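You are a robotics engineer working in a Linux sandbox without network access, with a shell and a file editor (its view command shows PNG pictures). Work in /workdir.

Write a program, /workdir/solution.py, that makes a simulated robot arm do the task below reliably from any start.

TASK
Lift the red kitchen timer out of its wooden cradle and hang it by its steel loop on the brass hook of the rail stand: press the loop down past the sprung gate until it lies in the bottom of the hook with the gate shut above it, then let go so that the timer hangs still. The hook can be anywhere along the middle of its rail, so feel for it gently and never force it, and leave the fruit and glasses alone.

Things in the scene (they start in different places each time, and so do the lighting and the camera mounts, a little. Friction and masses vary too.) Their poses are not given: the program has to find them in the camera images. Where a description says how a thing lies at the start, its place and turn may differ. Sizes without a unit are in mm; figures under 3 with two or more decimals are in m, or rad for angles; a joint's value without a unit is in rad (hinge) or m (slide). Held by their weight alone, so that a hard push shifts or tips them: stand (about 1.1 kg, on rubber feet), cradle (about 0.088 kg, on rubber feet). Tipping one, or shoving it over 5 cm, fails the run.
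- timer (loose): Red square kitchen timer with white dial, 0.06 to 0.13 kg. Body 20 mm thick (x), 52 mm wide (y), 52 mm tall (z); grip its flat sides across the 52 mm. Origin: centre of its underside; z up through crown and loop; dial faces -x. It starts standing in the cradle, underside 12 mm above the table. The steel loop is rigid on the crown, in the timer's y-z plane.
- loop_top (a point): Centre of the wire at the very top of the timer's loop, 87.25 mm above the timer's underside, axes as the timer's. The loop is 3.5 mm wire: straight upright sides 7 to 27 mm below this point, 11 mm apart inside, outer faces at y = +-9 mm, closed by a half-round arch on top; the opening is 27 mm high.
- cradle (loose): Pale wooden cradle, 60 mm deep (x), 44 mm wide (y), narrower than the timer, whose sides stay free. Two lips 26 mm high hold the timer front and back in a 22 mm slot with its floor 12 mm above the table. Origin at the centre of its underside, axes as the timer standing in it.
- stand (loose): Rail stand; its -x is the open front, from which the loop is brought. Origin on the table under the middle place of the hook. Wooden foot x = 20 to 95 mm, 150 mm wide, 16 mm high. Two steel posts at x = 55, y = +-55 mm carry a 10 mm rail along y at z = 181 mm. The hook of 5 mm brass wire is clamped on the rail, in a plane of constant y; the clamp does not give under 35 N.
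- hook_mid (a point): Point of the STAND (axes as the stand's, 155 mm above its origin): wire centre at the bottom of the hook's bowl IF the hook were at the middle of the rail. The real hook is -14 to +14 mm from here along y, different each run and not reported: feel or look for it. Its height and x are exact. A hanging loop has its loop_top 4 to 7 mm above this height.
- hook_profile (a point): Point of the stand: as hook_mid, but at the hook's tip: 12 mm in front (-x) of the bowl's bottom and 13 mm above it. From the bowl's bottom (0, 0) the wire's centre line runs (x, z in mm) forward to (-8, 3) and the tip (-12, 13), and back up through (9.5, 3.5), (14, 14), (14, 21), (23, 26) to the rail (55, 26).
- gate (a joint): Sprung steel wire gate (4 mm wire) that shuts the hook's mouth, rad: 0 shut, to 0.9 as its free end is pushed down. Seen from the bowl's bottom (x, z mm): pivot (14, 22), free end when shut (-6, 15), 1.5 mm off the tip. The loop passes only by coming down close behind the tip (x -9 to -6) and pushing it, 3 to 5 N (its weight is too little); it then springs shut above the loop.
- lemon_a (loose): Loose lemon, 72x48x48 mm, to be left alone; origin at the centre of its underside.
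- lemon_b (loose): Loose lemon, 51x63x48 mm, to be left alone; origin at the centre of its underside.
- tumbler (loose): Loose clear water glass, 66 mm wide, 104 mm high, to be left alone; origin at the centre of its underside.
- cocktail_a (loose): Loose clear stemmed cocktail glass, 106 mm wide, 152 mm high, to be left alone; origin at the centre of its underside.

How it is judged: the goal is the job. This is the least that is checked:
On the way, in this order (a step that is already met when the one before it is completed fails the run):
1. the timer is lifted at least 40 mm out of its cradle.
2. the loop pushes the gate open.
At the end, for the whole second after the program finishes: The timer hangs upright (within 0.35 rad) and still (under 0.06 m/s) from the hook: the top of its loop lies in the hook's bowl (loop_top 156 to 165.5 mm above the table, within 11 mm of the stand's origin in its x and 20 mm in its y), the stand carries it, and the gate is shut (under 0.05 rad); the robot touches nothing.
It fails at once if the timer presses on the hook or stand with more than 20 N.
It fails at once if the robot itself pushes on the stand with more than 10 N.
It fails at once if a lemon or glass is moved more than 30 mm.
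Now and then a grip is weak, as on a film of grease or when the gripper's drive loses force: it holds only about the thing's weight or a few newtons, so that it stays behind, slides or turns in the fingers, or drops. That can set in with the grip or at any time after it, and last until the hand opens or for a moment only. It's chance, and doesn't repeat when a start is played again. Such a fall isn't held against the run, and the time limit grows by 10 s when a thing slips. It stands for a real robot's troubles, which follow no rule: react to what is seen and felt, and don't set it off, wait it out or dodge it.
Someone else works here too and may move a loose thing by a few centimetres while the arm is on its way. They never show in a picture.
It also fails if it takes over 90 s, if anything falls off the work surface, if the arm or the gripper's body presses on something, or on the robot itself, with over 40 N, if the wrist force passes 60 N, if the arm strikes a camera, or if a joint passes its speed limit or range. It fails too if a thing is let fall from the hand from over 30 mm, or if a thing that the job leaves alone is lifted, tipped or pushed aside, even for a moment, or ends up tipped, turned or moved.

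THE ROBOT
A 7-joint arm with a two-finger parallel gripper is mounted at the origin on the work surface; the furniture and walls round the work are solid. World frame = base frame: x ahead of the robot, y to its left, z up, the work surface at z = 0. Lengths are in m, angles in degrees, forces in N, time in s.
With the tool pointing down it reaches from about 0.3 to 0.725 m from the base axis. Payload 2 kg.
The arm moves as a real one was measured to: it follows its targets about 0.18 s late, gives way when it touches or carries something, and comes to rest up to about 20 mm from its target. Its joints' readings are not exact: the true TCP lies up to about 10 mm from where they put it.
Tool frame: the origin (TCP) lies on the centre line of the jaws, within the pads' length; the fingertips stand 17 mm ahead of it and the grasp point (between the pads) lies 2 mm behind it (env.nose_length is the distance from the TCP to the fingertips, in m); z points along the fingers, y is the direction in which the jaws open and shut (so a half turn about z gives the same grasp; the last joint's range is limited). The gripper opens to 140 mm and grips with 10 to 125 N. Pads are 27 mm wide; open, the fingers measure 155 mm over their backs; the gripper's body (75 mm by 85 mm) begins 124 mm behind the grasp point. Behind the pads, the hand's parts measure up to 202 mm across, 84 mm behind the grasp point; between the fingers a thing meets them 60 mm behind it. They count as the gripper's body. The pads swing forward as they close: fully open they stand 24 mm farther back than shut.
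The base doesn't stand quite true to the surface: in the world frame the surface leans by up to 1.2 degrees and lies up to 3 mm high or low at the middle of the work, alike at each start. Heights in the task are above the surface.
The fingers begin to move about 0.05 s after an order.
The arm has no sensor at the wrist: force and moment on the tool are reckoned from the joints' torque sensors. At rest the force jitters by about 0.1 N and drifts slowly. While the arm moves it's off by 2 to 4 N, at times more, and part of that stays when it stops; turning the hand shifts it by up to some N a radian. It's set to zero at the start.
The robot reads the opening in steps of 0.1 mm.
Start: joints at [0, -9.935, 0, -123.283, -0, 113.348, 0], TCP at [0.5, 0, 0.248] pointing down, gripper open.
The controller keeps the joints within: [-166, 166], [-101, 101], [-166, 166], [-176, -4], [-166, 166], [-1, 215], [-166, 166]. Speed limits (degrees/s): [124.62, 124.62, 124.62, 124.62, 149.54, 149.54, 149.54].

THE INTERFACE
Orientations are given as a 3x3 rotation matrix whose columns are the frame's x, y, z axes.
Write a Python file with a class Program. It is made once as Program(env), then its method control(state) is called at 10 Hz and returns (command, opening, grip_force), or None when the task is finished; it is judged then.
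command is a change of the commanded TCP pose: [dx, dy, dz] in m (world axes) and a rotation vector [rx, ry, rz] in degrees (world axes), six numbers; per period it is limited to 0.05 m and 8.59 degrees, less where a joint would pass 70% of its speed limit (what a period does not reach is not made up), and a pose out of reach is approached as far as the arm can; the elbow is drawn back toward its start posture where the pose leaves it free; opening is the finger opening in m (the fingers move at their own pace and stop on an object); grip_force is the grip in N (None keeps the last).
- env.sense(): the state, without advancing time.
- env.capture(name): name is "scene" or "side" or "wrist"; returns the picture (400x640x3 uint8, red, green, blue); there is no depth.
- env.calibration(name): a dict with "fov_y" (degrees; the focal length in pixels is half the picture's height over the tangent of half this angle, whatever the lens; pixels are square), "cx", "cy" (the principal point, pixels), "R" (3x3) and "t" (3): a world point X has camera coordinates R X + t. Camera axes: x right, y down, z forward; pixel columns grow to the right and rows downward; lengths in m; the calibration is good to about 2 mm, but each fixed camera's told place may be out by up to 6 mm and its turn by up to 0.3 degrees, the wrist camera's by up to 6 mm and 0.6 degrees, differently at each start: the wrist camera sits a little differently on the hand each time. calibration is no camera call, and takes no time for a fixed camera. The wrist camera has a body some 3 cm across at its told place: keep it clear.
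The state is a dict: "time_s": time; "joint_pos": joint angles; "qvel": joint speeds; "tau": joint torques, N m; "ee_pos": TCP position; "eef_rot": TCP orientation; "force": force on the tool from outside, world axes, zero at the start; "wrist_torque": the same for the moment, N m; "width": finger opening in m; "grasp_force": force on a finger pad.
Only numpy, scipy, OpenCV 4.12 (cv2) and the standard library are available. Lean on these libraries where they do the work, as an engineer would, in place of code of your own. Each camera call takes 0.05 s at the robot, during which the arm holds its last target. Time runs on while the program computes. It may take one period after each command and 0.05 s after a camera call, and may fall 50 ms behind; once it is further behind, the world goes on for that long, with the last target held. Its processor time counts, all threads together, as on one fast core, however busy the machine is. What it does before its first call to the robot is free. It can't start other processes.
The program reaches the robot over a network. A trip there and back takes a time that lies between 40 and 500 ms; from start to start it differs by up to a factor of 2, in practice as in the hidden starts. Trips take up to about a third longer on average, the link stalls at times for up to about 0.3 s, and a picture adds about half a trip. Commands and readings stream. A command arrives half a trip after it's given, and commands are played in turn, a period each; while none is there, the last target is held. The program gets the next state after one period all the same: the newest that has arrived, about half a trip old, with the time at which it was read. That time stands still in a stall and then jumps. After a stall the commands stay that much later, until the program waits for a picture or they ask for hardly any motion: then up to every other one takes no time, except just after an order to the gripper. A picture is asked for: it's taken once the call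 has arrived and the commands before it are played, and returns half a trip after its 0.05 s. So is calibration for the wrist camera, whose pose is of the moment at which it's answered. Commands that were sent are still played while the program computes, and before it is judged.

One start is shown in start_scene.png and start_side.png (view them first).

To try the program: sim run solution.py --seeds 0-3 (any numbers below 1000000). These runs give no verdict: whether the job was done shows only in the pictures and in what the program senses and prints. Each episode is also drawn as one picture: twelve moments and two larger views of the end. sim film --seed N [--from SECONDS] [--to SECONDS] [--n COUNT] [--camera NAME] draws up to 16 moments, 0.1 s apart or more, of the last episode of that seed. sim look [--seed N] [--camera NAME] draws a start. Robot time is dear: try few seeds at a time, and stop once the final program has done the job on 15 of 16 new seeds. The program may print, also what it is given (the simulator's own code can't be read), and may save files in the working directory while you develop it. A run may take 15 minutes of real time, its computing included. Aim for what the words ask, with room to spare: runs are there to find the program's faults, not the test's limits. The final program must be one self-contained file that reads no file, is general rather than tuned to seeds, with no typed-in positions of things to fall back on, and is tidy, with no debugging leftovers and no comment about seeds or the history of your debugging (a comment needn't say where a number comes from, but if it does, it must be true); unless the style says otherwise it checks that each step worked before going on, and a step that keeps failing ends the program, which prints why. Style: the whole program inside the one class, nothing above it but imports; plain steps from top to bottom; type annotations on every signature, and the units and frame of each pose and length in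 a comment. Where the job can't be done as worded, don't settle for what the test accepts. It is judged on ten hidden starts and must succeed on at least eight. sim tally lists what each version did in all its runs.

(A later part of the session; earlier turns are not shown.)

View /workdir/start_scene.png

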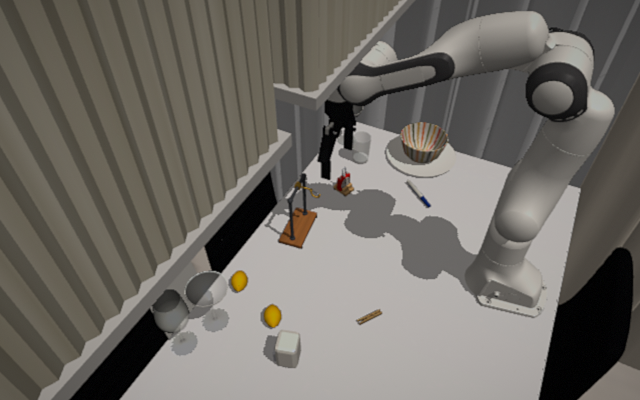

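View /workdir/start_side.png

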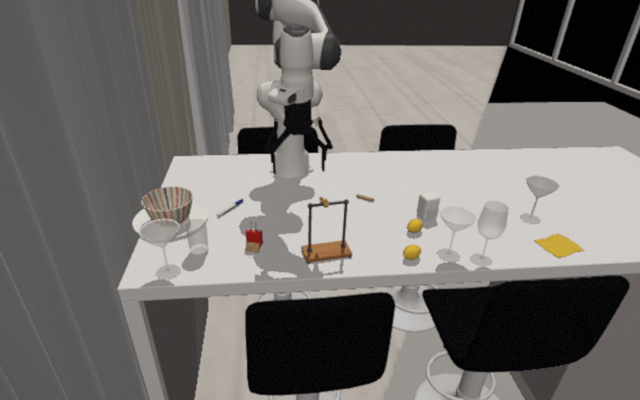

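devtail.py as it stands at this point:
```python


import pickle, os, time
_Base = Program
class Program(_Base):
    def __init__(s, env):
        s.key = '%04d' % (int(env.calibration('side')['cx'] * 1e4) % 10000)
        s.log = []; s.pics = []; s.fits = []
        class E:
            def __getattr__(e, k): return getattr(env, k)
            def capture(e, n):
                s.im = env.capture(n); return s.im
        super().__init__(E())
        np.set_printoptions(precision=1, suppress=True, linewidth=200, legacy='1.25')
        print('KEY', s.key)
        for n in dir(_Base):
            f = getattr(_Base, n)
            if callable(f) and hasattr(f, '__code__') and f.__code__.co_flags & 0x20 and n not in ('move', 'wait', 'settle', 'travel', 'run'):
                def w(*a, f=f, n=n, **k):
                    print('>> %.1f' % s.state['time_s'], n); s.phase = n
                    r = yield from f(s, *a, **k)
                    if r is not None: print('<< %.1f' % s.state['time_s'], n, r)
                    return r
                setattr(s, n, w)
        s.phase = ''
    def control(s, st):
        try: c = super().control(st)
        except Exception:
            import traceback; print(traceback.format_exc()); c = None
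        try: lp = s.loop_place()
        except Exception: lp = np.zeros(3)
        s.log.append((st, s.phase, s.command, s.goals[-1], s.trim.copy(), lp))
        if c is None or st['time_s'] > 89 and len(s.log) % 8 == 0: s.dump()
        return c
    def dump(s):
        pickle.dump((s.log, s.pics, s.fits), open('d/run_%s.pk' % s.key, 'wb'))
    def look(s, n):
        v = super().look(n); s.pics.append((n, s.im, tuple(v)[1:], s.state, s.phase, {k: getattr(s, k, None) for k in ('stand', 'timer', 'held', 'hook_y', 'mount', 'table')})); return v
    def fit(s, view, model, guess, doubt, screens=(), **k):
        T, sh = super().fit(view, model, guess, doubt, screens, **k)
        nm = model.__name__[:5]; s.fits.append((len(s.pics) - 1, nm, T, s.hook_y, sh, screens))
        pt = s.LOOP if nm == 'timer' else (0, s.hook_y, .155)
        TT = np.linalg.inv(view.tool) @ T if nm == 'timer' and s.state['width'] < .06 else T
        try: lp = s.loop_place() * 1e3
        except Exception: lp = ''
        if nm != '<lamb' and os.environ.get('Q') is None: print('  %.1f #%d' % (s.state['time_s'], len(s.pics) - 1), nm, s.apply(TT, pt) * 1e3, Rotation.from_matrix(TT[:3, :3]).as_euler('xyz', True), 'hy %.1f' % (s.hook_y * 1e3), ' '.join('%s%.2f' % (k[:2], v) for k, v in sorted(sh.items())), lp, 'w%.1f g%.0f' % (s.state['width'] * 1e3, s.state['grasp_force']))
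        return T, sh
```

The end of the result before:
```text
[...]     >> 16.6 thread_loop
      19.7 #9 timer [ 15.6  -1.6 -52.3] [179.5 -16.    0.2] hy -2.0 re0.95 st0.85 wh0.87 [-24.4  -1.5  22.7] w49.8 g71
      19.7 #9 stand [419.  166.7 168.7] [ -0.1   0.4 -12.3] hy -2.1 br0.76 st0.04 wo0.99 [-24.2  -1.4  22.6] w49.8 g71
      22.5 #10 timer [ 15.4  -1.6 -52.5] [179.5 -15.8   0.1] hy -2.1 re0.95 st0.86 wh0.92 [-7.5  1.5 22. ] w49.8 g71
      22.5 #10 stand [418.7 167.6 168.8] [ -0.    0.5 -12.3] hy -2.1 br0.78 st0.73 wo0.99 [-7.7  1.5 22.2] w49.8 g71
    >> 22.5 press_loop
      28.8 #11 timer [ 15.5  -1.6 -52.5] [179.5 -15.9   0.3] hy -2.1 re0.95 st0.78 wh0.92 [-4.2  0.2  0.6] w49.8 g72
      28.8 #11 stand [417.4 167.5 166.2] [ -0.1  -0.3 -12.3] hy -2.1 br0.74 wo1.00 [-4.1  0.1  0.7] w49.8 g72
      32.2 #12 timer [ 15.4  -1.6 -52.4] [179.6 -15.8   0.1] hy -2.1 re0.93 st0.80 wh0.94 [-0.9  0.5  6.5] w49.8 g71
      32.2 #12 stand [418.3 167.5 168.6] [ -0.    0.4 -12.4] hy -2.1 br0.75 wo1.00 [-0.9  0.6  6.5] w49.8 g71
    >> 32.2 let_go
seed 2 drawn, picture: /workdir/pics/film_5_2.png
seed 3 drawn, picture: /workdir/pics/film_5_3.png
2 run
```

```bash
cd /workdir; sed -i "s/int(env.calibration('side')\['cx'\] \* 1e4)/int(env.calibration('side')['t'][0] * 1e7)/" devtail.py; python3 show.py 1102 5,8,9,10,11,12,13,14,2; python3 show.py 1102 log 9.5 12.5;python3 show.py 1102 log 19.5 35 2
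```

View /workdir/d/m.png

View /workdir/pics/film_5_2.png

```text
9.57 pick_t loop [0. 0. 0.] err [0.9 0.5 0.5] lead [5.6 2.4 4.3] F [ 0.4 -2.2  0. ] w84.0 g0
9.62 pick_t loop [0. 0. 0.] err [0.9 0.5 0.5] lead [5.6 2.4 4.3] F [ 0.4 -2.3 -0.1] w71.8 g0
9.77 pick_t loop [0. 0. 0.] err [-0.2  0.1 -0.9] lead [3.4 1.7 1.8] F [ 0.5 -1.6  0.4] w50.1 g70
9.88 pick_t loop [0. 0. 0.] err [-0.2  0.1 -0.9] lead [3.3 1.7 1.8] F [-0.1 -2.1 -1. ] w50.1 g70
9.97 pick_t loop [0. 0. 0.] err [-0.2  0.1 -0.9] lead [3.4 1.7 1.8] F [-0.1 -2.1 -0.7] w51.2 g29
10.07 pick_t loop [0. 0. 0.] err [-0.2  0.1 -0.9] lead [3.4 1.8 1.8] F [ 0.2 -2.1 -0.8] w51.7 g12
10.18 pick_t loop [0. 0. 0.] err [-0.3  0.3 -0.9] lead [3.2 2.1 1.8] F [ 0.2 -1.9 -0.9] w51.7 g11
10.28 pick_t loop [0. 0. 0.] err [-0.3  0.4 -0.9] lead [3.1 2.5 1.7] F [ 0.1 -2.1 -1.3] w51.7 g11
10.37 pick_t loop [0. 0. 0.] err [-0.3  0.4 -0.9] lead [3.1 2.7 1.6] F [ 0.1 -2.2 -1.1] w51.7 g11
10.46 pick_t loop [0. 0. 0.] err [-0.3  0.4 -0.9] lead [3.1 2.8 1.6] F [ 0.1 -2.2 -1.1] w51.7 g11
10.57 pick_t loop [-35.3 257.2 -58.4] err [-0.4  0.4  1.6] lead [-1.8  0.1  7.6] F [ 0.  -2.3 -1.2] w51.7 g11
11.00 pick_t loop [-35.2 257.2 -58.4] err [-0.4  0.6  8.4] lead [-1.1  0.4 14.5] F [ 0.2 -2.5 -1.3] w51.7 g11
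11.10 pick_t loop [-35.3 257.2 -58.4] err [-0.4  0.6 18. ] lead [ 0.1  0.7 24.3] F [ 0.2 -2.5 -1.3] w51.7 g11
11.21 pick_t loop [-35.2 257.1 -58.3] err [-0.4  0.7 29. ] lead [ 0.1  0.7 35.3] F [ 0.2 -2.8 -1.1] w51.7 g11
11.30 pick_t loop [-35.  257.2 -57.6] err [-0.8  0.6 39.3] lead [-0.3  0.7 45.6] F [ 0.4 -2.3 -1.1] w51.7 g11
11.41 pick_t loop [-34.5 257.4 -53.4] err [-1.4  0.6 44.7] lead [-0.9  0.7 51. ] F [-0.7 -2.6 -1. ] w51.7 g11
11.51 pick_t loop [-33.6 257.4 -45.5] err [-2.3  0.9 43.6] lead [-1.9  1.  50. ] F [-0.5 -2.8 -1.6] w49.9 g74
11.60 pick_t loop [-32.7 257.4 -35.6] err [-3.2  1.2 36.3] lead [-2.9  1.4 42.6] F [-1.  -0.6 -2. ] w49.9 g74
11.70 pick_t loop [-31.8 257.4 -23.3] err [-4.3  1.6 24. ] lead [-4.   1.8 30.4] F [-0.2 -3.  -0.6] w49.9 g74
11.80 pick_t loop [-31.5 257.2 -11.9] err [-4.7  2.  12.6] lead [-6.3  1.8 18.5] F [ 1.3 -1.1  1.7] w49.9 g74
11.90 pick_t loop [-31.7 256.9  -3.4] err [-4.6  2.2  4.1] lead [-7.2  1.8  9.7] F [ 0.4 -1.4  1.1] w49.9 g74
12.01 pick_t loop [-32.1 256.7   1.3] err [-4.2  2.3 -0.6] lead [-6.8  2.   5. ] F [ 0.6 -1.8  1.3] w49.9 g74
12.10 carry_ loop [-30.4 256.5  -0.3] err [-4.1  2.3  4.2] lead [-4.   2.6 10.5] F [ 1.1 -1.7  0.2] w49.9 g74
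12.43 carry_ loop [-30.4 256.5  -0.3] err [-3.7  2.5 19.2] lead [-3.6  2.7 25.5] F [ 1.  -1.8 -0. ] w49.9 g74
19.50 thread loop [-24.3   0.9  23.7] err [-0.9 -0.7 -1.2] lead [ 3.3 -1.2  2.3] F [-0.3 -0.5 -1. ] w49.9 g75
19.71 thread loop [-24.5   0.5  23.5] err [-0.6 -0.3 -1. ] lead [ 3.5 -1.   2.3] F [-0.7 -0.9 -0.8] w49.9 g75
19.89 thread loop [-24.6  -0.3  23.3] err [ 0.1  0.3 -0.8] lead [6.2 0.2 1.9] F [-0.4 -0.7 -1.2] w49.9 g75
20.10 thread loop [-24.8  -0.6  23.1] err [ 2.7 -0.1 -0.6] lead [10.3 -0.1  2.3] F [-0.5 -0.5 -1.6] w49.9 g75
20.31 thread loop [-24.9  -0.3  23. ] err [ 6.5 -1.5 -0.6] lead [12.6 -1.7  2.1] F [-0.6 -0.6 -1.6] w49.9 g75
20.51 thread loop [-25.    0.1  22.5] err [10.8 -3.2 -0. ] lead [15.4 -3.7  2.4] F [-0.5 -0.8 -1.9] w49.9 g75
20.70 thread loop [-22.8  -0.1  22.4] err [12.5 -3.5  0.1] lead [17.8 -4.2  2.5] F [-0.3 -0.9 -1.7] w49.9 g75
20.90 thread loop [-18.2  -0.7  22.6] err [10.6 -2.3 -0.1] lead [16.8 -2.7  2.4] F [-1.1 -1.4 -1.2] w49.9 g75
21.10 thread loop [-13.   -1.   22.5] err [ 6.  -0.7 -0.1] lead [12.7 -0.7  2.4] F [-0.2  0.9 -1.6] w49.9 g75
21.29 thread loop [-8.6 -0.6 22.3] err [1.6 0.2 0.2] lead [8.4 0.2 2.6] F [-1.1  0.1 -1.2] w49.9 g75
21.50 thread loop [-6.   0.1 22. ] err [-1.1  0.2  0.5] lead [0.7 0.7 6.1] F [-0.6 -0.2 -1.1] w49.9 g75
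21.71 thread loop [-5.6  0.4 21.8] err [-1.6  0.   0.7] lead [-1.2  0.6  6. ] F [-0.5 -0.4 -0.8] w49.9 g75
21.91 thread loop [-5.6  0.2 21.8] err [-1.6  0.2  0.7] lead [-1.5  1.   6.1] F [-0.5 -0.9 -1.1] w49.9 g75
22.10 thread loop [-5.6 -0.  21.8] err [-1.5  0.5  0.7] lead [-1.7  1.5  6.2] F [-0.2 -1.1 -1.1] w49.9 g75
22.30 thread loop [-5.6 -0.1 21.8] err [-1.5  0.6  0.7] lead [-2.   1.8  6.4] F [-0.1 -0.8 -0.9] w49.9 g75
22.50 thread loop [-5.6  0.1 21.8] err [-1.5  0.3  0.7] lead [-2.4  1.1  6.5] F [-0.5 -1.5 -1.1] w49.9 g75
22.71 thread loop [-5.6  0.3 21.8] err [-1.6  0.1  0.7] lead [-2.8  0.4  6.7] F [-0.5 -1.7 -1.1] w49.9 g75
22.91 thread loop [-5.6  0.3 21.8] err [-1.6  0.1  0.7] lead [-3.1  0.5  6.8] F [-0.6 -1.7 -1.1] w49.9 g75
23.11 thread loop [-5.6  0.2 21.8] err [-1.5  0.2  0.7] lead [-3.4  0.8  6.9] F [-0.6 -1.9 -0.9] w49.9 g75
23.30 thread loop [-5.6  0.1 21.8] err [-1.5  0.3  0.7] lead [-3.7  1.1  7.1] F [-0.5 -1.7 -0.7] w49.9 g75
23.51 thread loop [-5.6  0.1 21.8] err [-1.5  0.3  0.7] lead [-4.   1.1  7.2] F [-0.7 -1.7 -0.7] w49.9 g75
23.70 thread loop [-5.6  0.2 21.8] err [-1.5  0.2  0.7] lead [-4.3  1.1  7.3] F [-0.8 -1.7 -0.5] w49.9 g75
23.90 thread loop [-5.6  0.2 21.8] err [-1.5  0.2  0.7] lead [-4.6  1.2  7.5] F [-0.8 -1.7 -0.5] w49.9 g75
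24.10 thread loop [-5.6  0.2 21.8] err [-1.5  0.3  0.7] lead [-4.9  1.4  7.6] F [-0.7 -1.8 -0.5] w49.9 g75
24.31 thread loop [-5.7  0.1 21.8] err [-1.4  0.3  0.7] lead [-5.1  1.5  7.7] F [-0.6 -1.8 -0.6] w49.9 g75
24.51 thread loop [-5.9  0.1 22. ] err [-1.2  0.3  0.5] lead [-5.1  1.6  7.7] F [-0.4 -1.9 -0.6] w49.9 g75
24.70 press_ loop [-7.1 -0.1 22.9] err [-0.6  0.2 -0.7] lead [1.3 1.  3.9] F [-0.2 -2.1 -0.3] w49.9 g75
25.21 press_ loop [-7.1 -0.1 22.9] err [-0.3  0.2 -1. ] lead [1.  1.2 2.6] F [-0.3 -2.4 -0.2] w49.9 g75
25.42 press_ loop [-7.5 -0.1 22.7] err [ 0.2  0.1 -1. ] lead [0.8 1.1 1.6] F [-0.5 -2.  -0.2] w49.9 g75
25.62 press_ loop [-8.6 -0.1 21.9] err [ 1.6 -0.4 -1. ] lead [ 5.6 -0.7  0.9] F [-1.  -2.5  0.6] w49.9 g75
25.82 press_ loop [-9.  -0.1 21.5] err [ 2.1 -0.5 -1. ] lead [ 6.6 -1.   0.1] F [-0.5 -2.3  0.5] w49.9 g75
26.01 press_ loop [-9.3 -0.3 20.4] err [ 2.5 -0.4 -1. ] lead [ 6.9 -1.1 -0.8] F [ 0.  -2.   1.2] w49.9 g75
26.22 press_ loop [-9.7 -0.4 18.8] err [ 3.1 -0.4 -1. ] lead [ 7.5 -1.3 -1.5] F [ 0.1 -2.8  0.9] w49.9 g75
26.41 press_ loop [-10.1  -0.4  17.1] err [ 3.6 -0.5 -1. ] lead [ 7.2 -1.4 -2.4] F [-1.  -2.8 -0. ] w49.9 g75
26.61 press_ loop [-10.7  -0.5  14.8] err [ 4.5 -0.6 -1. ] lead [ 6.9 -1.3 -3.2] F [-1.3 -4.2 -0.6] w49.9 g75
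26.82 press_ loop [-10.7  -0.5  14.4] err [ 4.4 -0.7 -1. ] lead [ 7.  -1.3 -3.8] F [-2.4 -4.5  1.5] w49.9 g75
27.00 press_ loop [-9.8 -0.3 14.4] err [ 3.3 -0.6 -1. ] lead [ 6.1 -1.3 -4.7] F [-2.1 -4.1  1.8] w49.9 g75
27.22 press_ loop [-8.1 -0.1 13.7] err [ 1.3 -0.2 -1. ] lead [ 3.6 -0.7 -5.9] F [-0.7 -3.7  1.2] w49.9 g75
27.41 press_ loop [-7.5 -0.2 13.1] err [ 0.6 -0.  -1. ] lead [ 2.1 -0.3 -7. ] F [-1.8 -3.8  2.2] w49.9 g75
27.61 press_ loop [-7.4 -0.2 13. ] err [ 0.5 -0.  -1. ] lead [ 1.6 -0.1 -7.9] F [-2.3 -3.9  3.2] w49.9 g75
27.82 press_ loop [-7.2 -0.1 12.6] err [ 0.4 -0.  -1. ] lead [ 0.8  0.  -8.7] F [-1.8 -3.6  3.4] w49.9 g75
28.02 press_ loop [-7.  -0.1 11.9] err [ 0.2  0.1 -1. ] lead [-0.2  0.2 -9.3] F [-1.  -3.4  3. ] w49.9 g75
28.22 press_ loop [-6.5 -0.1 10.5] err [ 0.1  0.  -1. ] lead [ -0.7   0.4 -10.2] F [-0.2 -3.4  3. ] w49.9 g75
28.36 press_ loop [-6.3 -0.1  9.6] err [ 0.2 -0.  -1. ] lead [ -1.    0.3 -11.1] F [ 0.1 -3.2  3. ] w49.9 g75
28.62 press_ loop [-6.4  0.1  6.7] err [ 1.3 -0.6 -1. ] lead [  0.6  -0.6 -11.4] F [ 1.4 -3.1  1.1] w49.9 g75
28.80 press_ loop [-6.4  0.2  3.1] err [ 1.7 -0.7 -1. ] lead [ -0.5  -0.6 -11.7] F [ 2.6 -3.9  3.2] w49.9 g75
29.01 press_ loop [-5.5  0.2  2.6] err [ 0.7 -0.5 -1. ] lead [ -2.   -0.2 -11.8] F [ 2.2 -3.1  4.2] w49.9 g75
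29.22 press_ loop [-4.3  0.1  1.5] err [-0.7 -0.1 -1. ] lead [-4.7  0.6 -9.9] F [ 1.9 -4.2  5. ] w49.9 g75
29.41 press_ loop [-3.9  0.1  1.3] err [-1.2  0.1 -1. ] lead [-6.4  0.9 -9. ] F [ 1.1 -3.6  5.2] w49.9 g75
29.60 press_ loop [-3.8  0.1  1.3] err [-1.2  0.1 -1. ] lead [-6.7  0.9 -9.1] F [ 0.9 -3.6  5.3] w49.9 g75
29.81 press_ loop [-3.8  0.1  1.3] err [-1.2  0.1 -1. ] lead [-7.1  0.9 -9.4] F [ 1.  -3.6  5.5] w49.9 g75
30.01 press_ loop [-3.9  0.1  1.3] err [-1.2  0.1 -1. ] lead [-7.3  0.9 -9.6] F [ 0.9 -3.5  5.6] w49.9 g75
30.21 press_ loop [-3.9  0.1  1.3] err [-1.2  0.1 -1. ] lead [-7.4  0.9 -9.8] F [ 0.9 -3.5  5.7] w49.9 g75
30.42 press_ loop [-3.9  0.1  1.2] err [-1.2  0.1 -1. ] lead [ -7.5   0.9 -10. ] F [ 0.8 -3.5  6. ] w49.9 g75
30.62 press_ loop [-3.9  0.1  1.2] err [-1.1  0.  -1. ] lead [ -7.6   0.9 -10.3] F [ 0.6 -3.7  6. ] w49.9 g75
30.63 press_ loop [-3.9  0.1  1.2] err [-1.1  0.  -1. ] lead [ -7.6   0.9 -10.3] F [ 0.6 -3.7  6.1] w49.9 g75
31.01 press_ loop [-2.6  0.2  3.3] err [-0.8 -0.  -0.6] lead [ 2.8 -0.9  8.8] F [ 0.7 -3.8  6.4] w49.9 g75
31.56 press_ loop [-2.6  0.2  3.4] err [ 0.8 -0.5  1.4] lead [ 3.8 -1.4 11.8] F [ 0.6 -3.5  6. ] w49.9 g75
31.75 press_ loop [-0.3  0.9  6. ] err [-0.9 -0.8  0. ] lead [-1.4 -1.7  9.6] F [-0.5 -2.3  1.1] w49.9 g75
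31.95 press_ loop [0.  1.2 7.3] err [-1.5 -1.  -1.3] lead [-0.4 -2.3  6.1] F [-1.3 -1.6  0.5] w49.9 g75
32.15 press_ loop [0.2 1.2 8.1] err [-1.8 -0.9 -2.1] lead [ 0.2 -2.3  4.1] F [-1.1 -1.4 -0.4] w49.9 g75
32.35 press_ loop [0.2 1.2 8.1] err [-1.8 -0.9 -2.1] lead [-0.2 -2.5  3.7] F [-1.  -1.4 -0.1] w49.9 g75
32.48 press_ loop [0.2 1.2 8.1] err [-1.8 -0.9 -2.1] lead [-0.4 -2.6  3.4] F [-1.2 -1.4 -0. ] w49.9 g75
32.75 press_ loop [0.2 1.2 8.1] err [-1.8 -0.8 -2.1] lead [-0.9 -2.7  2.9] F [-1.3 -1.6 -0. ] w49.9 g75
32.95 press_ loop [0.2 1.1 8.1] err [-1.8 -0.7 -2.1] lead [-1.2 -2.7  2.5] F [-1.3 -1.5  0.1] w49.9 g75
33.15 press_ loop [0.1 0.9 7.9] err [-1.5 -0.5 -1.9] lead [-1.  -2.6  2.3] F [-1.6 -1.7  0. ] w49.9 g75
33.35 press_ loop [-0.2  0.6  7.6] err [-1.1 -0.4 -1.6] lead [-0.2 -2.4  2.5] F [-1.6 -1.8  0.3] w49.9 g75
33.55 press_ loop [-0.3  0.5  7.4] err [-0.9 -0.3 -1.4] lead [ 0.1 -2.3  2.5] F [-1.7 -1.4  0. ] w49.9 g75
33.75 press_ loop [-0.3  0.5  7.4] err [-0.9 -0.3 -1.4] lead [-0.1 -2.4  2.2] F [-1.7 -1.6 -0.1] w49.9 g75
33.94 press_ loop [-0.3  0.5  7.4] err [-0.9 -0.3 -1.4] lead [-0.3 -2.4  1.9] F [-1.6 -1.8 -0.1] w49.9 g75
34.15 press_ loop [-0.3  0.4  7.4] err [-0.9 -0.2 -1.4] lead [-0.5 -2.4  1.6] F [-1.7 -1.7 -0. ] w49.9 g75
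34.36 press_ loop [-0.3  0.4  7.4] err [-0.9 -0.2 -1.4] lead [-0.6 -2.3  1.3] F [-1.5 -1.8 -0.1] w49.9 g75
34.47 press_ loop [-0.4  0.3  7.4] err [-0.9 -0.1 -1.4] lead [-0.6 -2.3  1.2] F [-1.3 -1.7 -0.2] w49.9 g75
34.74 press_ loop [-0.6  0.3  7.2] err [-0.6 -0.1 -1.2] lead [-0.1 -2.4  1.3] F [-1.8 -1.6 -0.5] w49.9 g75
34.96 press_ loop [-0.7  0.2  7. ] err [-0.5 -0.2 -1. ] lead [ 0.1 -2.5  1.2] F [-1.7 -1.9 -0.6] w49.9 g75
```

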